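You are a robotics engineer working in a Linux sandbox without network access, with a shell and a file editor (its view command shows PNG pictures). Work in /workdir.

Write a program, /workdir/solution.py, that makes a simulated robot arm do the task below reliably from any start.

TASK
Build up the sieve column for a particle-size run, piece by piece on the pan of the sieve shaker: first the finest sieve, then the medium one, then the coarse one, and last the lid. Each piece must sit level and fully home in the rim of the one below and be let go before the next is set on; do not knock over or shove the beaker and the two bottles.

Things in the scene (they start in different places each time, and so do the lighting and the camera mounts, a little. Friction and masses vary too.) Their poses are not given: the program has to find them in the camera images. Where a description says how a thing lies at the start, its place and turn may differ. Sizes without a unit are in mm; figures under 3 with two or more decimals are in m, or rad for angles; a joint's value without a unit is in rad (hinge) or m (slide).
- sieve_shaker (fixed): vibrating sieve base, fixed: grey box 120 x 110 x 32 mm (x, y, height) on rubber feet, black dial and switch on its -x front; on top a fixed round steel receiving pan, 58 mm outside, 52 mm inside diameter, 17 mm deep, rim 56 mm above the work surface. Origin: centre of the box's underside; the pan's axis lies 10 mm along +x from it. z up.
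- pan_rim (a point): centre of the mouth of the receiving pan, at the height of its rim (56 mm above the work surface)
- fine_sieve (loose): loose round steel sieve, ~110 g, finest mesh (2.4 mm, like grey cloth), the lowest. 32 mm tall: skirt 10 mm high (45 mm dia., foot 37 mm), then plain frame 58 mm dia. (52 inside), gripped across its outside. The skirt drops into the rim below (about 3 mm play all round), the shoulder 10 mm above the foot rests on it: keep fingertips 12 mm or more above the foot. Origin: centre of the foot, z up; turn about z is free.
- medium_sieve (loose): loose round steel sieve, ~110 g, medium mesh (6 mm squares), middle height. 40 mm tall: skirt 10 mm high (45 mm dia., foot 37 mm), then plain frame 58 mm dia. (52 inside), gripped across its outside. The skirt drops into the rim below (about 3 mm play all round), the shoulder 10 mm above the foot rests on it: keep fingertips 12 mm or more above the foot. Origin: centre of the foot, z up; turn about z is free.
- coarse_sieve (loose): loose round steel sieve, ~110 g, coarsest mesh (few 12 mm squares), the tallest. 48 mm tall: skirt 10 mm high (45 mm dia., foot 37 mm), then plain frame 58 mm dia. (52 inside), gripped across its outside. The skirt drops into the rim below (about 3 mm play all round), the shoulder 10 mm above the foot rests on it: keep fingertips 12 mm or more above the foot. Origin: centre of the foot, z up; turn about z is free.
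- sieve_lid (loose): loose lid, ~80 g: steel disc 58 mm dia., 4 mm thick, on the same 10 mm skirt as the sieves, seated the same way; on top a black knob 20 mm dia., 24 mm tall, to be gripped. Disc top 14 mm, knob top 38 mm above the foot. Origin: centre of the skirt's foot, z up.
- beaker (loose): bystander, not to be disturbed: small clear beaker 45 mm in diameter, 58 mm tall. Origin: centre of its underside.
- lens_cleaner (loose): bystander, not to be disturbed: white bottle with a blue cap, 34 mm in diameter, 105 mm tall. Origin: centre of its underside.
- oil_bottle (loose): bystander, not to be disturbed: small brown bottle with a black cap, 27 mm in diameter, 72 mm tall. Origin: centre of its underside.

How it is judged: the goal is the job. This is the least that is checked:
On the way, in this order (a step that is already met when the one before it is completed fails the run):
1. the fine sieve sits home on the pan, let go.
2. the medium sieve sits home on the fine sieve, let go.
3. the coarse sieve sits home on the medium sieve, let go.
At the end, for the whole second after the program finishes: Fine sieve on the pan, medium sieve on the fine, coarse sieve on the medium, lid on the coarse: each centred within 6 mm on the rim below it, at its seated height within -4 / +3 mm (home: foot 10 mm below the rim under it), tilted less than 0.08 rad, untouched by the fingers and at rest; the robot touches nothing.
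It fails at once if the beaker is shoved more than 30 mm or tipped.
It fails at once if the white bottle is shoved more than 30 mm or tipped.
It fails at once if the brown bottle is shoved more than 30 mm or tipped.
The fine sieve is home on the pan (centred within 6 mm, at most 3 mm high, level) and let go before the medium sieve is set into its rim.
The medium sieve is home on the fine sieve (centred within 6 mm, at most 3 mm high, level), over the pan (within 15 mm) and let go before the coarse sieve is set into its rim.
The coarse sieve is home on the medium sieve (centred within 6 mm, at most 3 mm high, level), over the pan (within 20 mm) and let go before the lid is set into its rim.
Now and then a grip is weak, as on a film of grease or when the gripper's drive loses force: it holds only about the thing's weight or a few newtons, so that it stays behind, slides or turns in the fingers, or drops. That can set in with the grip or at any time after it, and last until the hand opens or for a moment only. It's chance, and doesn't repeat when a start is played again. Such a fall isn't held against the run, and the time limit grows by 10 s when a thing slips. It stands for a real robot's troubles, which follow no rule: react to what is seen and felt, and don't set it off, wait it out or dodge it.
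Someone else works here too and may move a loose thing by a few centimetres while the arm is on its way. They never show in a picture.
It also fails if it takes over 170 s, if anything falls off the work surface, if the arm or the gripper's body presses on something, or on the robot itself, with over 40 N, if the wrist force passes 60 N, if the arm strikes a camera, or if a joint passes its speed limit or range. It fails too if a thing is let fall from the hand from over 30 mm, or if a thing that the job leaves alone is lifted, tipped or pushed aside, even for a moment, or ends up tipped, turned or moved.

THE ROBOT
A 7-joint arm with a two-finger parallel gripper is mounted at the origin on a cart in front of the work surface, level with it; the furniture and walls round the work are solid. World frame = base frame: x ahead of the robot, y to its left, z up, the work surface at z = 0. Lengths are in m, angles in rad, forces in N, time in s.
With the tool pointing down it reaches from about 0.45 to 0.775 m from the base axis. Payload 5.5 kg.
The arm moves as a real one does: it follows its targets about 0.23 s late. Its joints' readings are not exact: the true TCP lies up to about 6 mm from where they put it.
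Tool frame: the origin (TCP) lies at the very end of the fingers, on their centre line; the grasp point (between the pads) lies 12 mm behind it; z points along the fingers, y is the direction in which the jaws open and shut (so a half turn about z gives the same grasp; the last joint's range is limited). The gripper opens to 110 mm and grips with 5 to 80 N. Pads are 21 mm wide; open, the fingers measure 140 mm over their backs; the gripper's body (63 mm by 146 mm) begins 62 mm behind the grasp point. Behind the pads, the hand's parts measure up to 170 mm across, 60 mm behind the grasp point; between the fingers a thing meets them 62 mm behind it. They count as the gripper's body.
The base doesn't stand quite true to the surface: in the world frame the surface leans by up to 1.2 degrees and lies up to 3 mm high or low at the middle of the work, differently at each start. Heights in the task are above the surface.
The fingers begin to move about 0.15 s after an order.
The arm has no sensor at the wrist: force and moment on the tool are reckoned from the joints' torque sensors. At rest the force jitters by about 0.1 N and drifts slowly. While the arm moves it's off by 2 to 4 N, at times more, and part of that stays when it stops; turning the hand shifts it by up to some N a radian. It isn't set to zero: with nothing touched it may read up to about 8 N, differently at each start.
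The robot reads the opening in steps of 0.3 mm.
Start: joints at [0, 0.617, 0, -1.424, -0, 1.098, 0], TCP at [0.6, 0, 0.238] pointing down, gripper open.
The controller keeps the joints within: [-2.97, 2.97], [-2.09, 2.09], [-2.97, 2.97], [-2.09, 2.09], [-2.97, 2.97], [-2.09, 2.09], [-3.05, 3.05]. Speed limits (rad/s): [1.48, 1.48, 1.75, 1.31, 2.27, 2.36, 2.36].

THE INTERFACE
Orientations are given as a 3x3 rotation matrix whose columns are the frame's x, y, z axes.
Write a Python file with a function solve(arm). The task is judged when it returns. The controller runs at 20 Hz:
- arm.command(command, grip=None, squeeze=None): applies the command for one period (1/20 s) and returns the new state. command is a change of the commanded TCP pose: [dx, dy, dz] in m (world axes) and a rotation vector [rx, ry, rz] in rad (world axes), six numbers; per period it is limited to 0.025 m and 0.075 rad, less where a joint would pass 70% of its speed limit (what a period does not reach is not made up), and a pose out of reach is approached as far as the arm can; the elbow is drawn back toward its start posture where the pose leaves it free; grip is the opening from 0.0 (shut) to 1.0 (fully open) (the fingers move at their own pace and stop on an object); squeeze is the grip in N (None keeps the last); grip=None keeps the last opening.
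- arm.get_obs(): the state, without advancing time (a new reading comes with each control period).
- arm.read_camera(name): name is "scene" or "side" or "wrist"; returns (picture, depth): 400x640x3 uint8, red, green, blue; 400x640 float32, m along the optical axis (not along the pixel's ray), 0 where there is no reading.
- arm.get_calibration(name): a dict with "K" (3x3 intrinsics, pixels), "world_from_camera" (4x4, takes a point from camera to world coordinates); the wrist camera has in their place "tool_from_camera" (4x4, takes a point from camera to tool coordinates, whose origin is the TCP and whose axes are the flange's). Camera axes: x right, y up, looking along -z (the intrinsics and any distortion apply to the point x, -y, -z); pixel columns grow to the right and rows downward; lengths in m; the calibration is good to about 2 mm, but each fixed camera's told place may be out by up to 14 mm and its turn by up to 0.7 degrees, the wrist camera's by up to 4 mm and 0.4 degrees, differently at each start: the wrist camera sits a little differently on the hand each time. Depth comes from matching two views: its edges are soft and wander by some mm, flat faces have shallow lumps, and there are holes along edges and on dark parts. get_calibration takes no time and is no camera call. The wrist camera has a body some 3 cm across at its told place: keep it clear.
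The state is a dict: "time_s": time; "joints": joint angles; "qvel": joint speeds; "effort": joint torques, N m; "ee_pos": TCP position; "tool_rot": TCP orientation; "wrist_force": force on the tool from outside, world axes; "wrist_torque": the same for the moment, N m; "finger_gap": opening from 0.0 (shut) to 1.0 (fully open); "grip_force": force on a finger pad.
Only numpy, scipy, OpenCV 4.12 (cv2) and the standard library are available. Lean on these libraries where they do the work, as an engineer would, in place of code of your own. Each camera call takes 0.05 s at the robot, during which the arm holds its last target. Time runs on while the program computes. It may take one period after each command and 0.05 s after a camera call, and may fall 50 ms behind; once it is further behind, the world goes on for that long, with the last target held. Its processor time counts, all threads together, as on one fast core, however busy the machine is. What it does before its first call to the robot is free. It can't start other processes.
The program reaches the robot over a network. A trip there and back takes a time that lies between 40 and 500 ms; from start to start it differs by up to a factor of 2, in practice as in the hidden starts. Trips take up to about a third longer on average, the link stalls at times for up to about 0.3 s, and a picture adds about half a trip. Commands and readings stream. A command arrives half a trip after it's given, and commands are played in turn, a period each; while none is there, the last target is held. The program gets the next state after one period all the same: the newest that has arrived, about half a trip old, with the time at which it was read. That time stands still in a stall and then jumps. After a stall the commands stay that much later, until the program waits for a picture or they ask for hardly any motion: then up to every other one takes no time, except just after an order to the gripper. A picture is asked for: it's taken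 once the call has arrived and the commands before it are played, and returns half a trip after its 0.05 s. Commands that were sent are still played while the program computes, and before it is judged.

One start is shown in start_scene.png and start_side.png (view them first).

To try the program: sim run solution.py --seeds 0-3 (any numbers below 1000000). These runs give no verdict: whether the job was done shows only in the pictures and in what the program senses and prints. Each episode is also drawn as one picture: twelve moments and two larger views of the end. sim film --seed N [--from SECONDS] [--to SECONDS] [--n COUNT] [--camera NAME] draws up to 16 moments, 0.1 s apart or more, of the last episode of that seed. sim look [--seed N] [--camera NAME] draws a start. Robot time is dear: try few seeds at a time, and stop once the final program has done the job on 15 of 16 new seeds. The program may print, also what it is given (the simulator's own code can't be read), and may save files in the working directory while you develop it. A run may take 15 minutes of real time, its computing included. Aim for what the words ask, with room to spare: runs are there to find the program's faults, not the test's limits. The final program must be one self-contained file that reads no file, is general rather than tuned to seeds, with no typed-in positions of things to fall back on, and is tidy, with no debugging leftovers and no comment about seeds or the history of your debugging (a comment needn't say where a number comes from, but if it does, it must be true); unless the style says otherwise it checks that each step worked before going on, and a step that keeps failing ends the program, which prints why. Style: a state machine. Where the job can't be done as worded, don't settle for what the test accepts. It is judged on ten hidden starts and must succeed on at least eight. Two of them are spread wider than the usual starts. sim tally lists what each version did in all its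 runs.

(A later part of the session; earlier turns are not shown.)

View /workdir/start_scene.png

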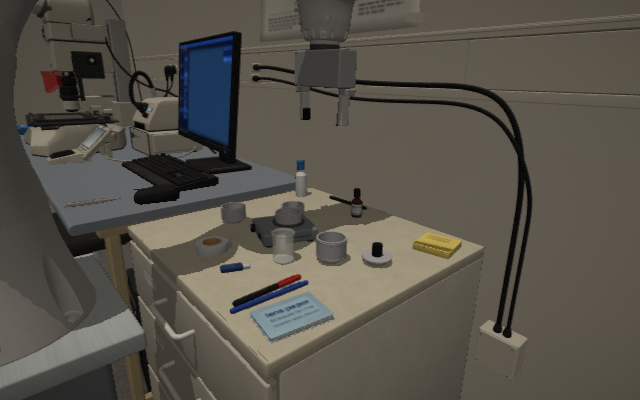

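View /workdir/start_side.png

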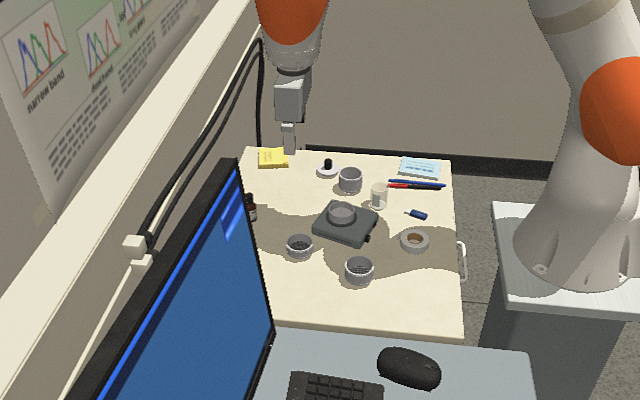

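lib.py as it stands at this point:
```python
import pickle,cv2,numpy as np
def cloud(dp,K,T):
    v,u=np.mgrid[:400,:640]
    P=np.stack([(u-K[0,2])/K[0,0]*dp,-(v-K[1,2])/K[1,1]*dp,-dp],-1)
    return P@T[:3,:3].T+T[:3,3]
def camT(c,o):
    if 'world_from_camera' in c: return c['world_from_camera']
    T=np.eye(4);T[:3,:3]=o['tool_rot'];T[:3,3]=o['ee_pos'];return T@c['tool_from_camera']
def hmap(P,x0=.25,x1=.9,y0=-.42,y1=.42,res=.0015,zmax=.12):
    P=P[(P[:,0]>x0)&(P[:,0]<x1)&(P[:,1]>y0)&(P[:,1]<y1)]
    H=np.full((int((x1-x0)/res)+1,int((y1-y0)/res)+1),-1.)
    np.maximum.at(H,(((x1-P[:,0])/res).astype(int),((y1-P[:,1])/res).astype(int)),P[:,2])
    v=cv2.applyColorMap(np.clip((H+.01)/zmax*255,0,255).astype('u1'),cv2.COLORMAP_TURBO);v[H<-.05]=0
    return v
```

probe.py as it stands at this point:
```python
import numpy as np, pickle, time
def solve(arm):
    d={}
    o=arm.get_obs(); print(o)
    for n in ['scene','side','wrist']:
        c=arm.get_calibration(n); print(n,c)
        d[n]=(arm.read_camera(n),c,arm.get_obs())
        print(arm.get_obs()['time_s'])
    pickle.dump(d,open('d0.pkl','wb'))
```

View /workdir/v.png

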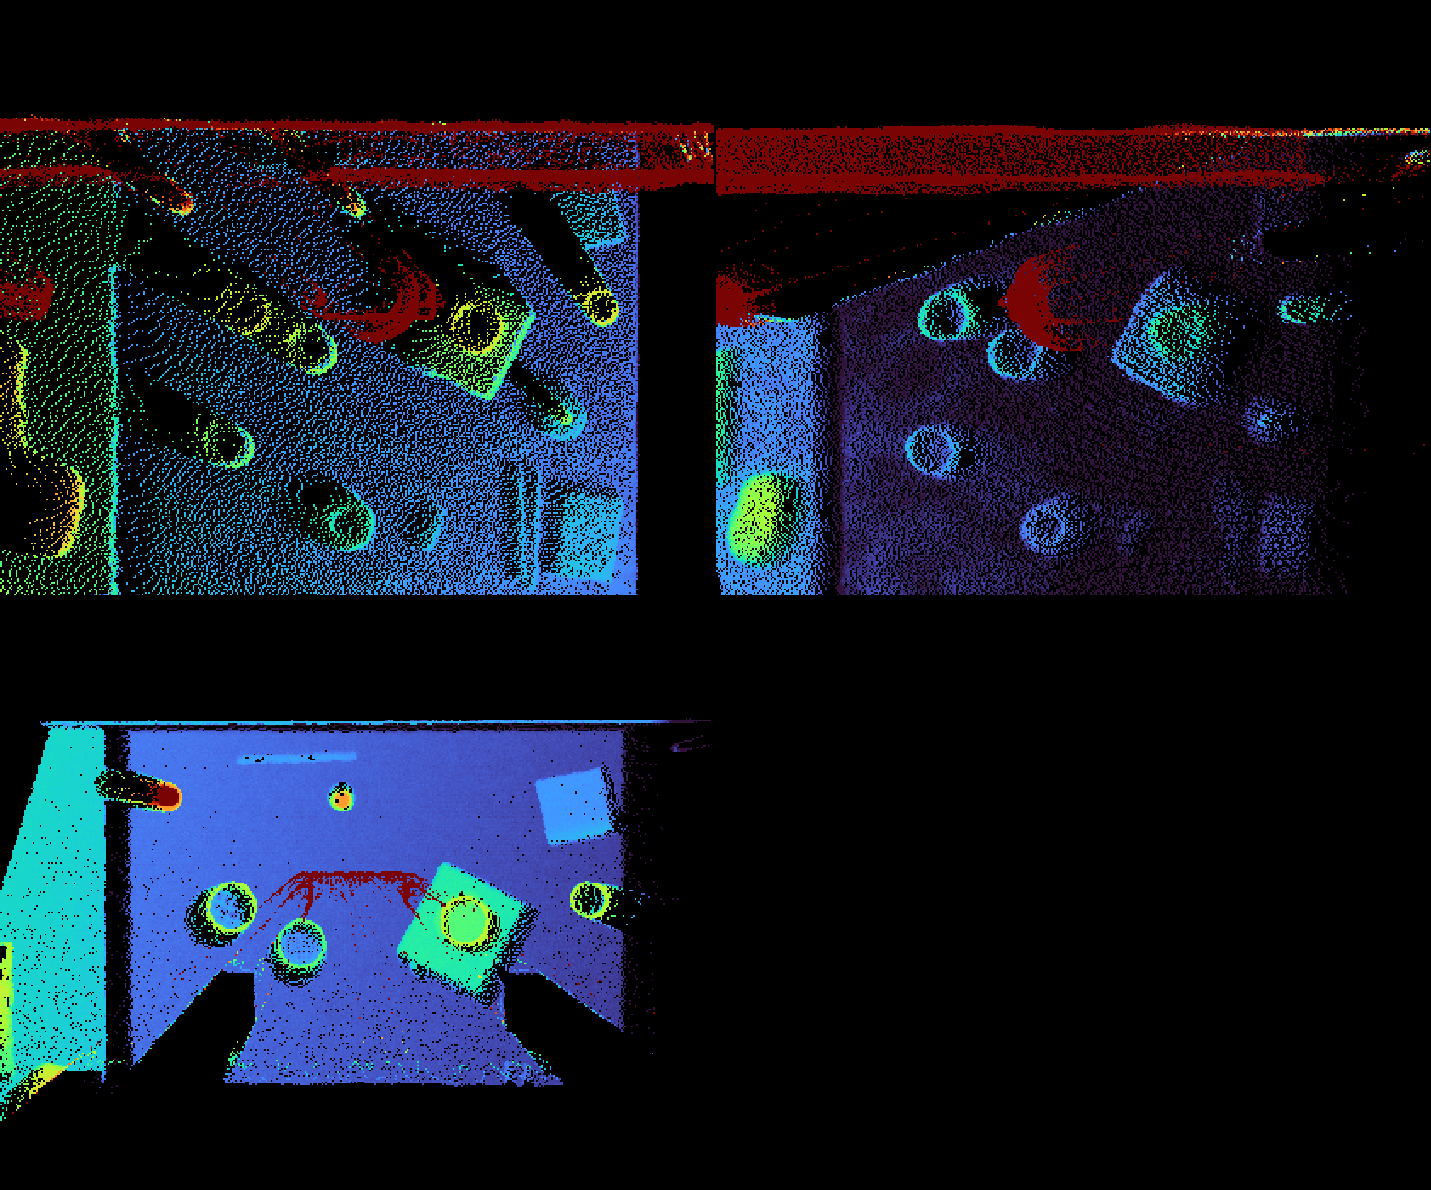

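```bash
cd /workdir; python3 -c "
from lib import *
d=pickle.load(open('d0.pkl','rb'))
P=np.vstack([cloud(d[n][0][1],d[n][1]['K'],camT(d[n][1],d[n][2]))[d[n][0][1]>0] for n in ['scene','side']])
for z in np.arange(.12,.8,.03):
    q=P[(abs(P[:,2]-z)<.015)&(P[:,0]>.7)&(abs(P[:,1])<.3)]
    m=P[(abs(P[:,2]-z)<.015)&(P[:,0]>.4)&(P[:,0]<.72)&(P[:,1]>.15)]
    print(round(z,2),len(q),np.percentile(q[:,0],[1,10,50]).round(3) if len(q) else '', np.percentile(m[:,1],[1,10]).round(3) if len(m) else '')
"
cat > probe.py <<'E'
import numpy as np, pickle, time
from scipy.spatial.transform import Rotation as Ro
def solve(arm):
    o=arm.get_obs(); c=arm.get_calibration('wrist')
    S=dict(p=o['ee_pos'].copy(),R=o['tool_rot'].copy()); log=[]; shots=[]
    def step(d,**k):
        o=arm.command(d,**k); log.append((S['p'].copy(),S['R'].copy(),o)); return o
    def move(p,yaw=0,v=.25):
        R=Ro.from_euler('z',yaw).as_matrix()@np.diag([-1.,1,-1])
        dp=np.array(p)-S['p']; w=Ro.from_matrix(R@S['R'].T).as_rotvec()
        n=int(max(np.linalg.norm(dp)/v,np.linalg.norm(w)/1.,.3)*1.57*20)+1
        for ds in np.diff(.5-.5*np.cos(np.linspace(0,np.pi,n+1))):
            S['p']=S['p']+dp*ds; S['R']=Ro.from_rotvec(w*ds).as_matrix()@S['R']
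            step(np.r_[dp*ds,w*ds])
        for i in range(16): o=step(np.zeros(6))
        a=arm.get_obs(); im=arm.read_camera('wrist'); b=arm.get_obs()
        print(p,((b['ee_pos']-S['p'])*1e3).round(2),Ro.from_matrix(b['tool_rot']@R.T).as_rotvec().round(4),a['time_s'],b['time_s'],b['wrist_force'].round(1))
        shots.append((im,c,b))
    move([.6,0,.238])
    move([.52,.12,.24]); move([.45,0,.26]); move([.52,-.12,.24])
    move([.56,-.12,.17]);move([.56,.0,.17],.8);move([.56,.12,.17],-.8)
    pickle.dump((shots,log),open('s_%d.pkl'%int(c['K'][0,0]*100),'wb'))
E
sim run probe.py --seeds 0-3; ls
```

```text
0.12 2294 [0.721 0.796 0.801] [0.199 0.407]
0.15 2402 [0.785 0.794 0.801] [0.372 0.405]
0.18 2325 [0.779 0.797 0.801] [0.37  0.408]
0.21 2269 [0.76  0.799 0.802] [0.371 0.41 ]
0.24 2167 [0.741 0.799 0.802] [0.367 0.412]
0.27 2149 [0.732 0.798 0.802] [0.365 0.41 ]
0.3 2729 [0.727 0.732 0.744] [0.365 0.412]
0.33 3688 [0.723 0.728 0.741] [0.365 0.422]
0.36 3598 [0.738 0.741 0.745] [0.363 0.423]
0.39 3146 [0.733 0.737 0.746] [0.361 0.419]
0.42 8656 [0.733 0.738 0.758] [0.363 0.424]
0.45 3315 [0.749 0.792 0.798] [0.372 0.445]
0.48 2957 [0.792 0.794 0.797] [0.373 0.514]
0.51 1895 [0.793 0.794 0.796] [0.658 1.288]
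0.54 1314 [0.794 0.795 0.796] [1.283 1.288]
0.57 932 [0.791 0.792 0.795] [1.286 1.293]
0.6 513 [0.791 0.792 0.794] [1.313 1.331]
0.63 23 [0.794 0.795 0.796] [1.332 1.337]
0.66 0  [1.331 1.339]
0.69 0  [1.345 1.351]
0.72 0  [1.367 1.374]
0.75 0  [1.858 2.031]
0.78 0  [1.685 1.737]
seed 0: ran (16.86 s)
  peaks (forces smoothed over 0.04 s; joint_speed as a share of its limit): {'wrist_N': 1.67, 'joint_speed': 0.42}
  printed:
    [0.6, 0, 0.238] [-0.02  0.02 -0.01] [0.     0.0001 0.    ] 1.2167 1.5417 [ 2.8  2.5 -4.8]
    [0.52, 0.12, 0.24] [-0.01 -0.02  0.  ] [-0.      0.0001 -0.    ] 3.2917 3.6167 [ 3.1  3.1 -5.7]
    [0.45, 0, 0.26] [-0.01 -0.   -0.01] [-0.      0.0001  0.    ] 5.3167 5.6167 [ 1.   3.  -5.7]
    [0.52, -0.12, 0.24] [-0.02 -0.01 -0.  ] [-0.  0.  0.] 7.3333 7.6583 [ 1.3  4.3 -5.7]
    [0.56, -0.12, 0.17] [-0.02 -0.03 -0.  ] [-0.  0.  0.] 8.9833 9.35 [ 1.3  3.  -5.1]
    [0.56, 0.0, 0.17] [-0.02  0.   -0.02] [-0.  0. -0.] 11.45 11.7917 [-4.6  1.6 -7.2]
    [0.56, 0.12, 0.17] [-0.03 -0.   -0.03] [0.     0.0001 0.0001] 15.1417 15.475 [ 6.  -0.7 -6.2]
seed 1: ran (16.2 s)
  peaks (forces smoothed over 0.04 s; joint_speed as a share of its limit): {'wrist_N': 1.66, 'joint_speed': 0.42}
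  printed:
    [0.6, 0, 0.238] [ 0.01 -0.    0.01] [-0. -0.  0.] 1.25 1.4667 [-0.2 -3.8 -1.2]
    [0.52, 0.12, 0.24] [ 0.02 -0.02  0.01] [-0. -0. -0.] 3.225 3.4583 [-0.7 -2.4 -1.6]
    [0.45, 0, 0.26] [ 0.01 -0.01  0.  ] [ 0.     -0.     -0.0001] 5.1667 5.4 [ 0.6 -2.8  0.1]
    [0.52, -0.12, 0.24] [0.   0.01 0.02] [-0. -0.  0.] 7.1 7.3417 [ 1.7 -2.  -0.8]
    [0.56, -0.12, 0.17] [0.01 0.02 0.02] [ 0. -0.  0.] 8.6833 8.925 [-0.7 -3.1 -0.3]
    [0.56, 0.0, 0.17] [0.03 0.01 0.02] [ 0. -0.  0.] 11.0333 11.2583 [ 3.8  0.2 -1.4]
    [0.56, 0.12, 0.17] [ 0.01 -0.02  0.  ] [-0.  0. -0.] 14.6083 14.8417 [-3.2 -3.2 -1.6]
seed 2: ran (17.18 s)
  peaks (forces smoothed over 0.04 s; joint_speed as a share of its limit): {'wrist_N': 1.62, 'joint_speed': 0.42}; upsets: ['fine_sieve was moved 19 mm at 8.8 s']
  printed:
    [0.6, 0, 0.238] [-0.   -0.03 -0.01] [ 0.  0. -0.] 1.2083 1.5583 [ 0.2 -0.3 -4.2]
    [0.52, 0.12, 0.24] [ 0.01 -0.05 -0.  ] [ 0.     -0.     -0.0001] 3.3083 3.675 [ 1.  -2.3 -5. ]
    [0.45, 0, 0.26] [ 0.01 -0.01 -0.  ] [ 0. -0. -0.] 5.375 5.725 [-0.  -0.8 -4. ]
    [0.52, -0.12, 0.24] [-0.01  0.01 -0.01] [ 0.  0. -0.] 7.425 7.8 [-2.  -0.4 -3.9]
    [0.56, -0.12, 0.17] [-0.   -0.04  0.01] [ 0.     -0.     -0.0001] 9.1417 9.5167 [ 0.8 -1.9 -4.7]
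    [0.56, 0.0, 0.17] [ 0.01 -0.01  0.03] [ 0. -0. -0.] 11.6333 12.075 [-0.2 -1.1 -3.9]
    [0.56, 0.12, 0.17] [-0.   -0.03 -0.01] [-0.  0. -0.] 15.4167 15.7917 [-2.1 -1.2 -4.3]
seed 3: ran (17.12 s)
  peaks (forces smoothed over 0.04 s; joint_speed as a share of its limit): {'wrist_N': 1.66, 'joint_speed': 0.42}; upsets: ['fine_sieve was moved 25 mm at 2.3 s']
  printed:
    [0.6, 0, 0.238] [-0.   -0.01  0.01] [-0.  0. -0.] 1.2 1.575 [1.8 0.3 1.7]
    [0.52, 0.12, 0.24] [ 0.01 -0.04  0.  ] [-0.0001 -0.     -0.    ] 3.3 3.6667 [ 2.4 -1.2 -0.1]
    [0.45, 0, 0.26] [ 0.01 -0.01  0.  ] [-0. -0.  0.] 5.3583 5.725 [ 2.5  0.6 -1. ]
    [0.52, -0.12, 0.24] [ 0.01 -0.    0.01] [-0. -0.  0.] 7.425 7.8 [ 1.2 -1.2  0.2]
    [0.56, -0.12, 0.17] [0.   0.02 0.01] [-0. -0.  0.] 9.15 9.525 [0.9 1.3 0.1]
    [0.56, 0.0, 0.17] [-0.03  0.01 -0.02] [0.     0.0001 0.    ] 11.6 12.0 [-0.1  0.2 -1.2]
    [0.56, 0.12, 0.17] [ 0.02 -0.03  0.01] [-0.      0.      0.0001] 15.3583 15.7083 [ 0.9 -1.9 -0.4]
seed 0 drawn, picture: /workdir/pics/film_5_0.png
seed 1 drawn, picture: /workdir/pics/film_5_1.png
seed 2 drawn, picture: /workdir/pics/film_5_2.png
seed 3 drawn, picture: /workdir/pics/film_5_3.png
4 run
d0.pkl
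lib.py
pics
probe.py
s_27775.pkl
start_scene.png
start_side.png
v.png
```

```bash
cd /workdir; python3 -c "
from lib import *
shots,log=pickle.load(open('s_27775.pkl','rb'))
r=[]
for (im,dp),c,o in shots[1:]:
    P=cloud(dp,c['K'],camT(c,o))
    v=cv2.applyColorMap(np.clip((P[...,2]+.01)/.1*255,0,255).astype('u1'),cv2.COLORMAP_TURBO); v[dp==0]=0
    r.append(np.hstack([im[...,::-1],v]))
cv2.imwrite('v.png',np.vstack(r[:3]));cv2.imwrite('v2.png',np.vstack(r[3:]))
print(c)
for p,R,o in log[22:62]: print(o['time_s'],p.round(4),o['ee_pos'].round(4),o['wrist_force'].round(1))
"
```

View /workdir/v.png

View /workdir/v2.png

View /workdir/pics/film_5_2.png

```text
{'K': array([[277.75408872,   0.        , 318.72130274],
       [  0.        , 277.75408872, 202.29344565],
       [  0.        ,   0.        ,   1.        ]]), 'tool_from_camera': array([[ 6.01727326e-04, -9.61804534e-01, -2.73736511e-01,
        -7.00014970e-02],
       [-9.99999322e-01, -8.51706271e-04,  7.94369861e-04,
         1.34501009e-02],
       [-9.97171636e-04,  2.73735847e-01, -9.61804394e-01,
        -1.36836264e-01],
       [ 0.00000000e+00,  0.00000000e+00,  0.00000000e+00,
         1.00000000e+00]])}
1.0583 [ 0.6   -0.     0.238] [ 0.6   -0.     0.238] [ 0.2 -0.3 -4.2]
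1.1083 [ 0.6   -0.     0.238] [ 0.6   -0.     0.238] [ 0.2 -0.3 -4.2]
1.1583 [ 0.6   -0.     0.238] [ 0.6   -0.     0.238] [ 0.2 -0.4 -4.1]
1.2083 [ 0.6   -0.     0.238] [ 0.6   -0.     0.238] [ 0.1 -0.4 -4.1]
1.6167 [0.5995 0.0008 0.238 ] [ 0.6   -0.     0.238] [ 0.3 -0.3 -4.1]
1.6667 [0.5978 0.0033 0.2381] [ 6.00e-01 -1.00e-04  2.38e-01] [ 0.2 -0.4 -4.1]
1.7167 [0.5952 0.0072 0.2381] [ 0.6   -0.     0.238] [ 0.2 -0.3 -4. ]
1.7667 [0.5916 0.0127 0.2382] [ 0.6   -0.     0.238] [ 0.1 -0.2 -4.1]
1.8083 [0.5871 0.0194 0.2383] [ 0.6   -0.     0.238] [ 0.3 -0.5 -4.1]
1.8417 [0.5819 0.0272 0.2385] [0.6   0.    0.238] [ 0.3 -0.4 -4.2]
1.9167 [0.5761 0.0359 0.2386] [5.997e-01 4.000e-04 2.380e-01] [ 0.7 -0.7 -3.7]
1.9583 [0.5698 0.0453 0.2388] [0.5993 0.0011 0.238 ] [ 0.8 -0.7 -4.1]
2.0167 [0.5633 0.055  0.2389] [0.5979 0.0031 0.238 ] [ 1.6 -1.4 -4.1]
2.0667 [0.5567 0.065  0.2391] [0.596  0.0059 0.2381] [ 1.4 -2.9 -4.8]
2.1083 [0.5502 0.0747 0.2392] [0.5939 0.0092 0.2381] [ 0.2 -2.9 -5.2]
2.1583 [0.5439 0.0841 0.2394] [0.5907 0.0142 0.2382] [ 0.6 -2.7 -4.3]
2.2 [0.5381 0.0928 0.2395] [0.5874 0.0192 0.2383] [-0.5 -3.1 -3.7]
2.2667 [0.5329 0.1006 0.2397] [0.5813 0.0287 0.2385] [-0.2 -1.5 -4. ]
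2.3167 [0.5284 0.1073 0.2398] [0.576  0.0368 0.2387] [-0.4 -1.4 -3.2]
2.3667 [0.5248 0.1128 0.2399] [0.5704 0.0455 0.2388] [ 0.9 -1.8 -4.7]
2.4167 [0.5222 0.1167 0.2399] [0.5645 0.0545 0.239 ] [ 0.8 -1.7 -3.7]
2.4667 [0.5205 0.1192 0.24  ] [0.5586 0.0634 0.2392] [ 0.  -1.3 -6.3]
2.5167 [0.52 0.12 0.24] [0.5528 0.0722 0.2393] [ 0.2 -0.2 -6.6]
2.55 [0.52 0.12 0.24] [0.549  0.0778 0.2394] [-1.   0.1 -6.1]
2.6 [0.52 0.12 0.24] [0.5437 0.0858 0.2395] [-0.3 -1.2 -3.8]
2.6667 [0.52 0.12 0.24] [0.5372 0.0954 0.2397] [-1.3 -1.2 -3.8]
2.7167 [0.52 0.12 0.24] [0.5329 0.1017 0.2398] [ 0.4 -1.5 -2.1]
2.7667 [0.52 0.12 0.24] [0.5293 0.107  0.2398] [ 0.6  0.4 -3.9]
2.8167 [0.52 0.12 0.24] [0.5264 0.1111 0.2399] [-0.4 -0.5 -3.9]
2.8583 [0.52 0.12 0.24] [0.5246 0.1136 0.2399] [-0.8 -0.5 -5.2]
2.9083 [0.52 0.12 0.24] [0.5231 0.1158 0.24  ] [-0.6 -0.4 -5.8]
2.9667 [0.52 0.12 0.24] [0.5219 0.1174 0.24  ] [-0.3 -0.7 -6.2]
3.0167 [0.52 0.12 0.24] [0.5213 0.1183 0.24  ] [ 0.1 -1.3 -5.8]
3.0667 [0.52 0.12 0.24] [0.5208 0.1189 0.24  ] [-0.  -1.6 -5.7]
3.0917 [0.52 0.12 0.24] [0.5206 0.1191 0.24  ] [ 0.2 -1.8 -5.7]
3.1583 [0.52 0.12 0.24] [0.5203 0.1195 0.24  ] [ 0.5 -1.7 -5.4]
3.2083 [0.52 0.12 0.24] [0.5202 0.1197 0.24  ] [ 0.5 -2.  -5.4]
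3.2667 [0.52 0.12 0.24] [0.5202 0.1198 0.24  ] [ 0.6 -2.1 -5.1]
3.3083 [0.52 0.12 0.24] [0.5201 0.1199 0.24  ] [ 0.7 -2.2 -5.1]
3.7167 [0.5195 0.1191 0.2402] [0.52 0.12 0.24] [ 1.  -2.3 -5. ]
```

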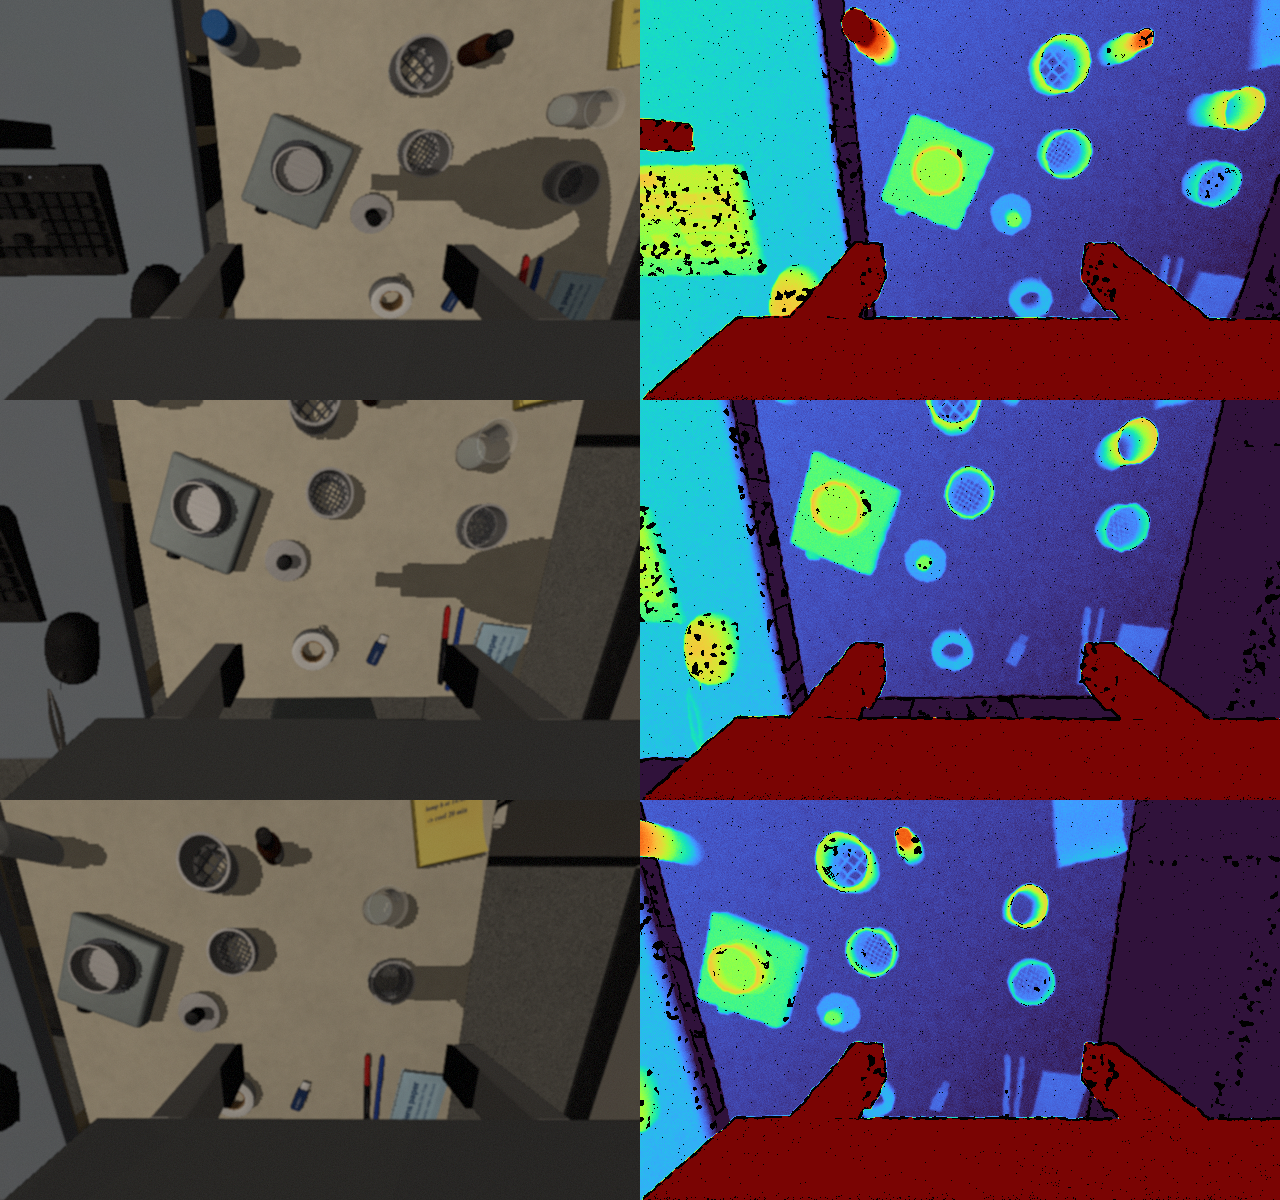

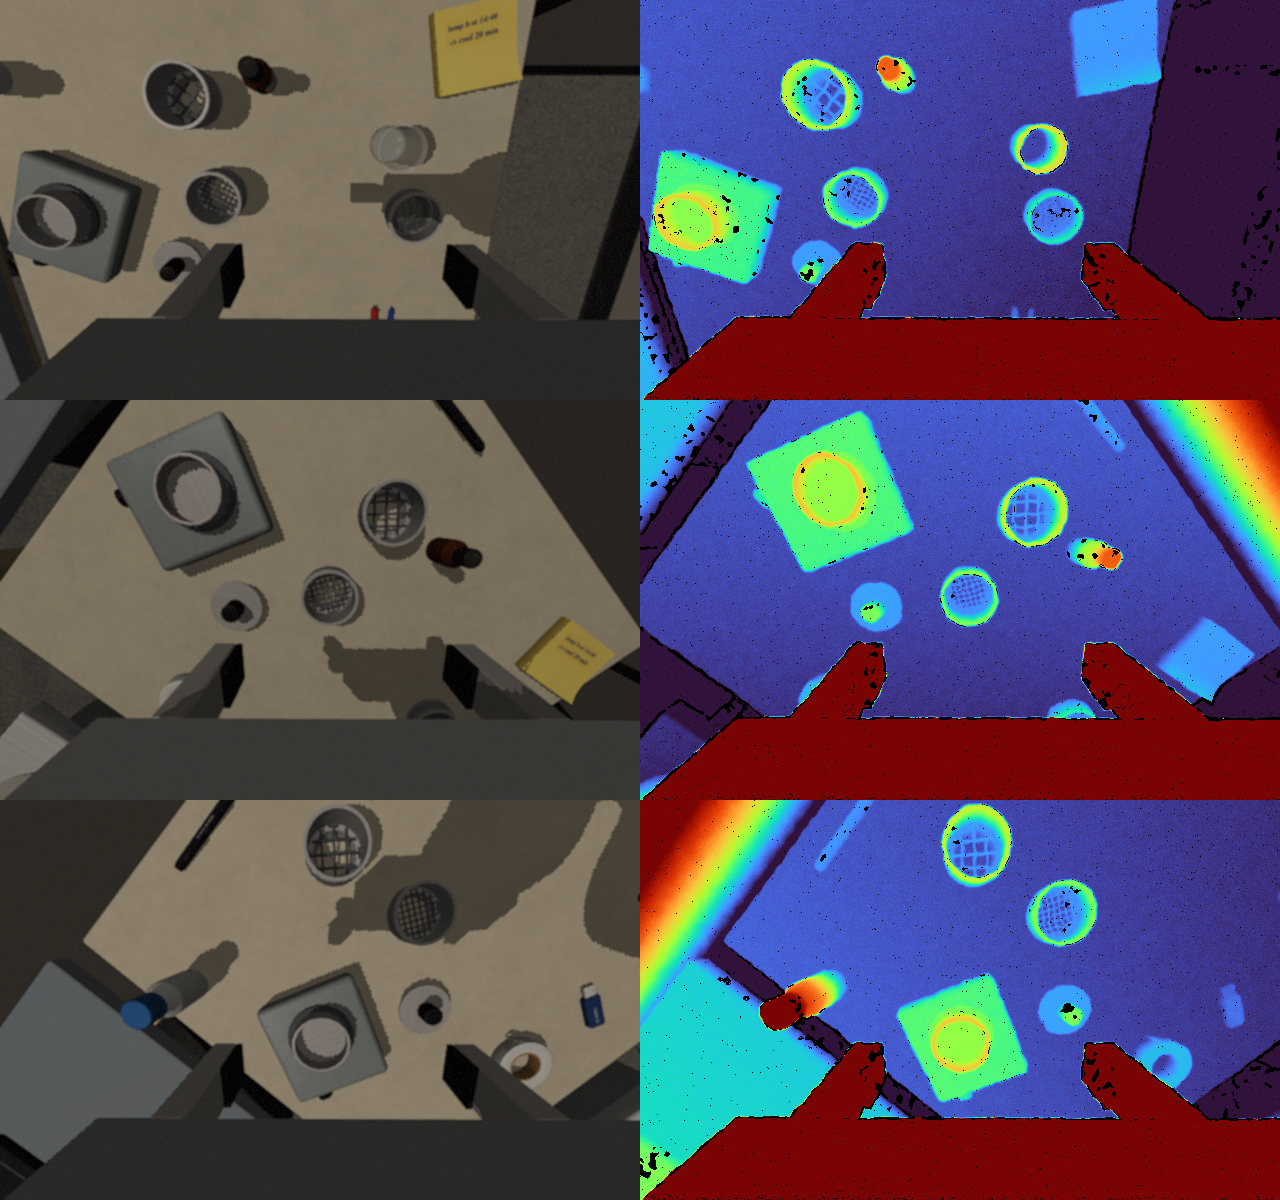

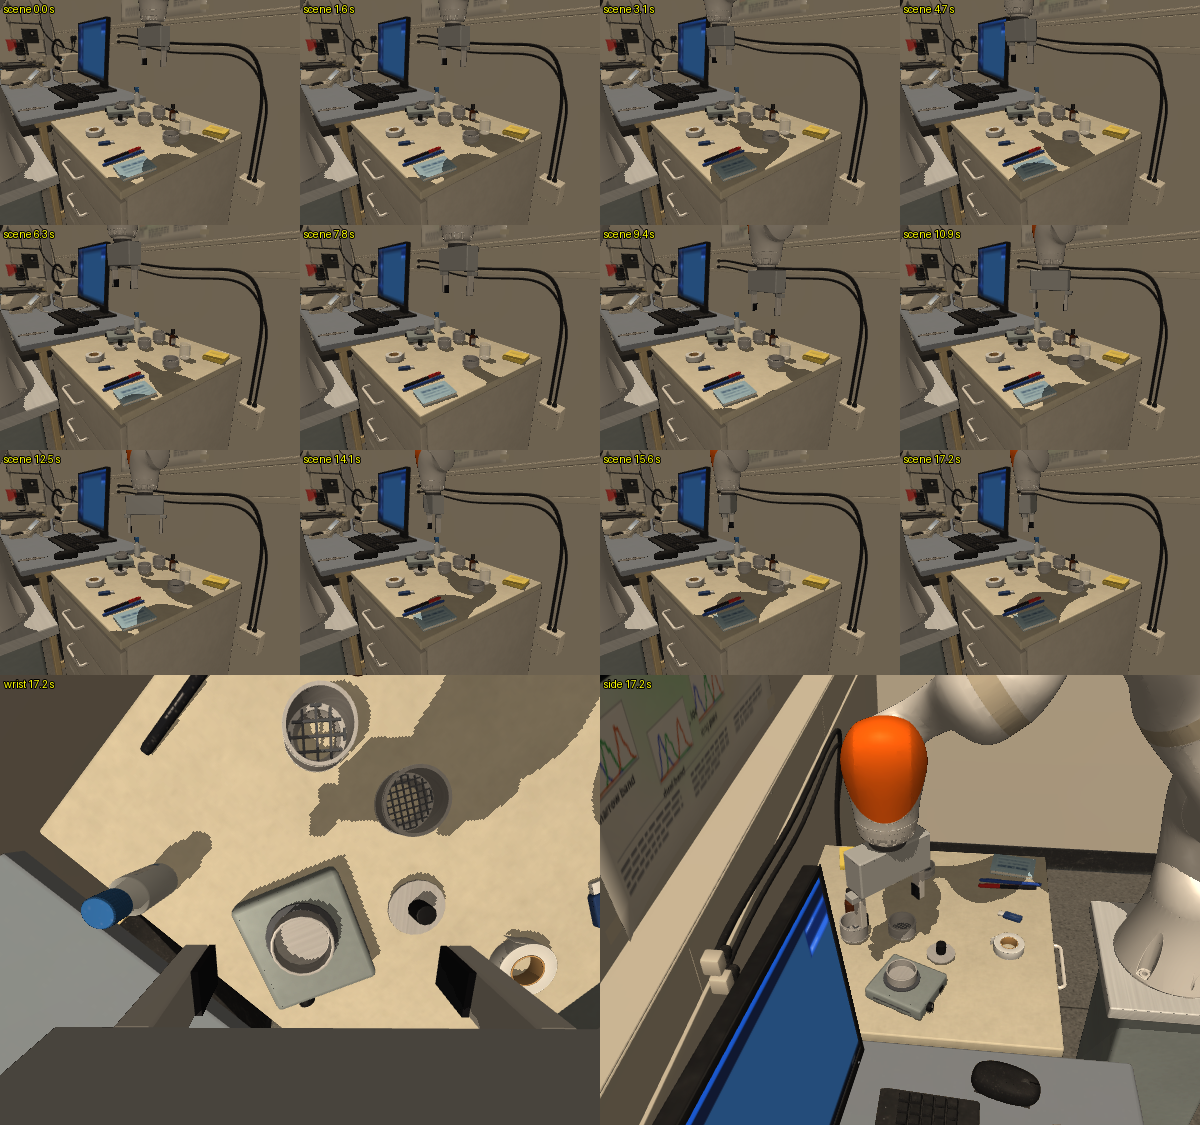

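```bash
cd /workdir; for s in 4 5 6 7 8 9 10 11 12 13 14 15; do sim look --seed $s --camera wrist >/dev/null; done; python3 -c "
from lib import *
ims=[cv2.imread(f'pics/look_{s}.png')[:330] for s in range(4,16)]
cv2.imwrite('v2.png',np.vstack([np.hstack(ims[i:i+3]) for i in range(0,12,3)]))
d=pickle.load(open('d0.pkl','rb'))
I=np.zeros((800,1400,3),'u1')
for n,col in [('scene',(0,255,0)),('side',(0,0,255)),('wrist',(255,200,0))]:
    P=cloud(d[n][0][1],d[n][1]['K'],camT(d[n][1],d[n][2]))[d[n][0][1]>0]
    q=P[(abs(P[:,1])<.3)&(P[:,0]>.3)&(P[:,0]<.9)&(P[:,2]>-.05)&(P[:,2]<.74)]
    I[(750-q[:,2]*1000).astype(int),((q[:,0]-.3)*1000).astype(int)]=col
    q=P[(abs(P[:,1])<.39)&(P[:,0]>.7)&(P[:,0]<.775)&(P[:,2]>-.05)&(P[:,2]<.74)]
    I[(750-q[:,2]*1000).astype(int),(1000-q[:,1]*1000).astype(int)]=col
for k in range(0,800,100): I[750-k,::4]=255; I[::4,k]=255
cv2.imwrite('v.png',I)
"
```

View /workdir/v.png

View /workdir/v2.png

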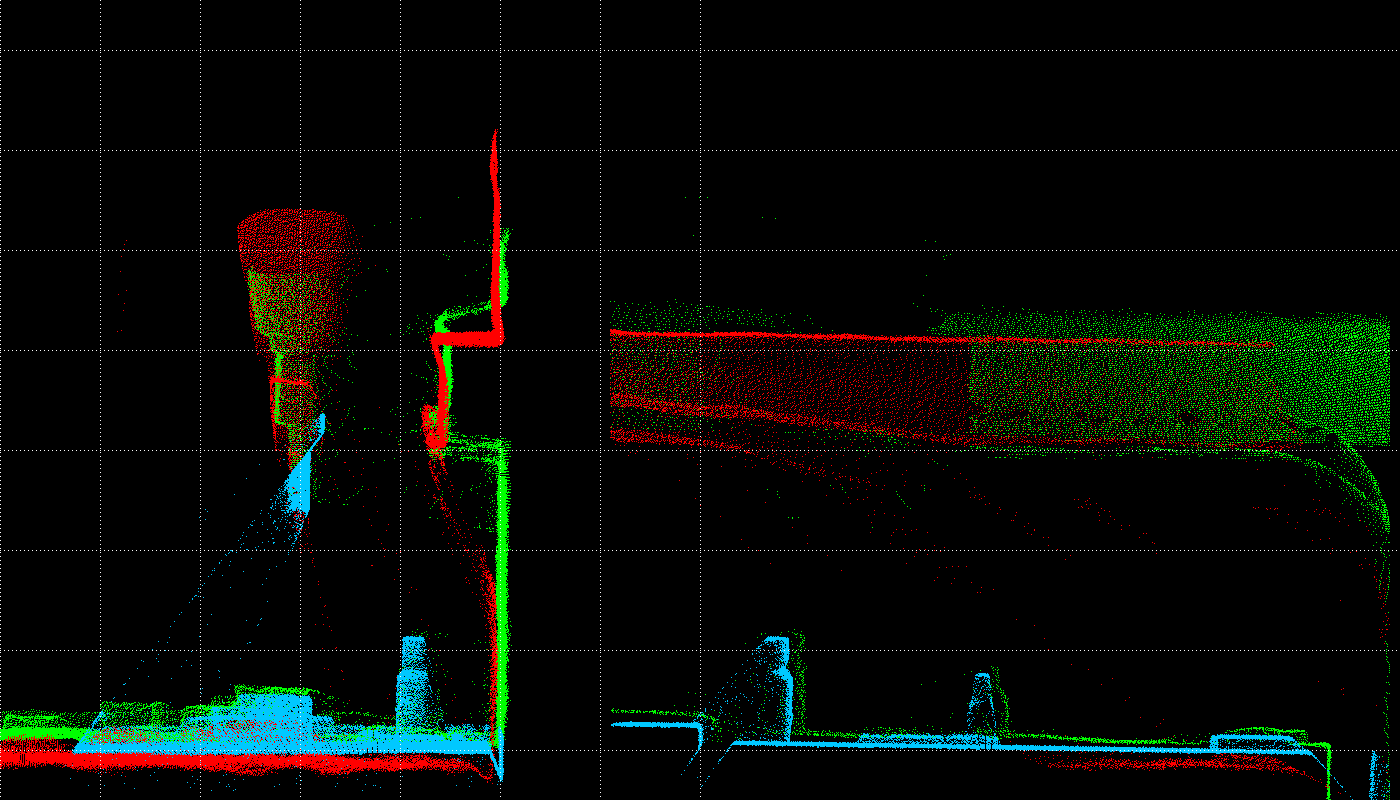

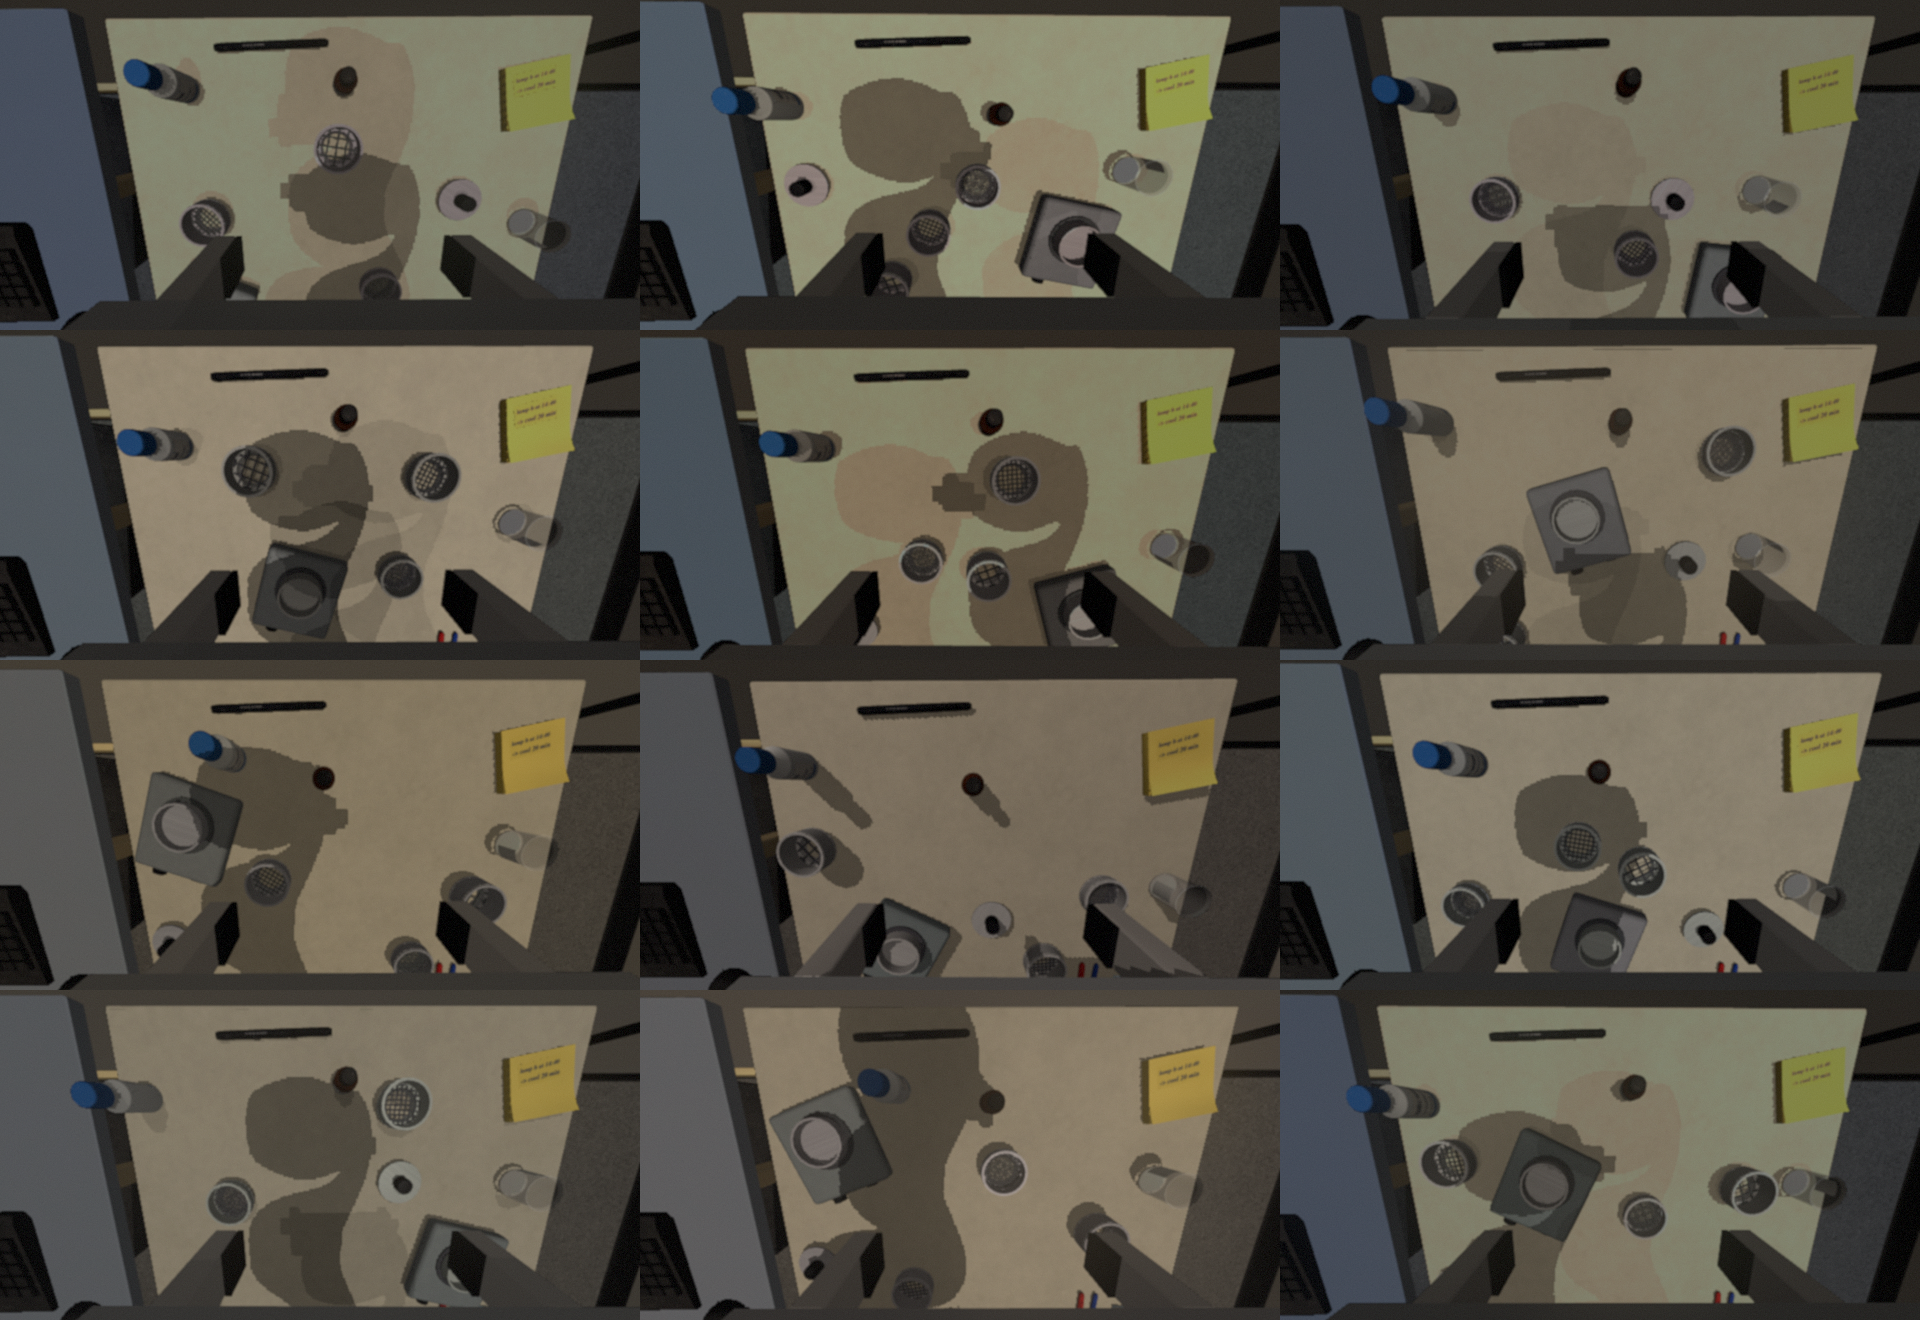

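```bash
cd /workdir; cat > t1.py <<'E'
from lib import *
from scipy.optimize import least_squares
shots,log=pickle.load(open('s_27775.pkl','rb'))
tiles=[]
for (im,dp),c,o in [shots[i] for i in (1,3,4,5,6)]:
    T=camT(c,o);P=cloud(dp,c['K'],T)[dp>0]
    q=P[(abs(P[:,2])<.012)&(abs(P[:,1])<.25)&(P[:,0]<.78)]
    for t in (.01,.004,.002,.002):
        A=np.c_[q[:,:2],np.ones(len(q))];k=np.linalg.lstsq(A,q[:,2],rcond=None)[0];q=q[abs(A@k-q[:,2])<t]
    print('plane',k.round(4),k@[.57,0,1])
    P[:,2]-=P[:,:2]@k[:2]+k[2]
    row=[]
    for name,xy,h in [('pan',(.56,.15),.056),('c',(.675,.0),.048),('m',(.565,-.01),.04),('f',(.52,-.21),.032),('lid',(.49,.06),.014)]:
        xy=np.array(xy)
        for R in (.05,.042,.036,.033):
            q=P[(np.linalg.norm(P[:,:2]-xy,axis=1)<R)&(abs(P[:,2]-h)<.008)]
            if len(q)<20: break
            xy=least_squares(lambda x:np.linalg.norm(q[:,:2]-x,axis=1)-.0275,xy,loss='soft_l1',f_scale=.002).x if h>.02 else q[:,:2].mean(0)
        print(name,(xy*1e3).round(1),end=' ')
        q=P[(np.linalg.norm(P[:,:2]-xy,axis=1)<.05)&(P[:,2]<.065)&(P[:,2]>-.004)]
        d=q[:,:2]-xy;r=np.linalg.norm(d,axis=1);near=d@(T[:2,3]-xy)>0
        I=np.zeros((280,260,3),'u1')
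        for z in (0,.01,h): I[int(262-z*4000)]=70
        for x in (.026,.029): I[:,int(x*5000)]=70
        I[(262-q[:,2]*4000).astype(int),(r*5000).astype(int)]=np.where(near[:,None],[0,255,0],[255,100,255])
        row.append(I)
    print();tiles.append(np.hstack(row))
cv2.imwrite('v.png',np.vstack(tiles))
E
python3 t1.py
```

View /workdir/v.png

```text
plane [ 0.0081  0.0121 -0.0072] -0.00258665403457069
pan [536.3 158. ] c [684.4 -19.2] m [554.    2.5] f [ 514.  -199.7] lid [471.5  62.4] 
plane [ 0.0084  0.0093 -0.0081] -0.003306064871305964
pan [538.2 156.6] c [653.6  18.3] m [5.562e+02 3.000e-01] f [ 515.7 -201.3] lid [473.6  57.4] 
plane [ 0.0087  0.0096 -0.0083] -0.0033293200451671306
pan [538.1 157. ] c [653.6  18.7] m [5.56e+02 5.00e-01] f [ 532.3 -209.2] lid [480.5  61. ] 
plane [ 0.0118  0.0126 -0.0094] -0.00267426216048843
pan [538.5 155.9] c [686.5 -20.6] m [5.562e+02 3.000e-01] f [ 532.6 -211.1] lid [473.8  59.9] 
plane [ 0.0056  0.0131 -0.006 ] -0.002829309168922039
pan [536.9 160.3] c [680.8 -20.2] m [554.4   4.7] f [ 520. -210.] lid [472.5  63.6]
```

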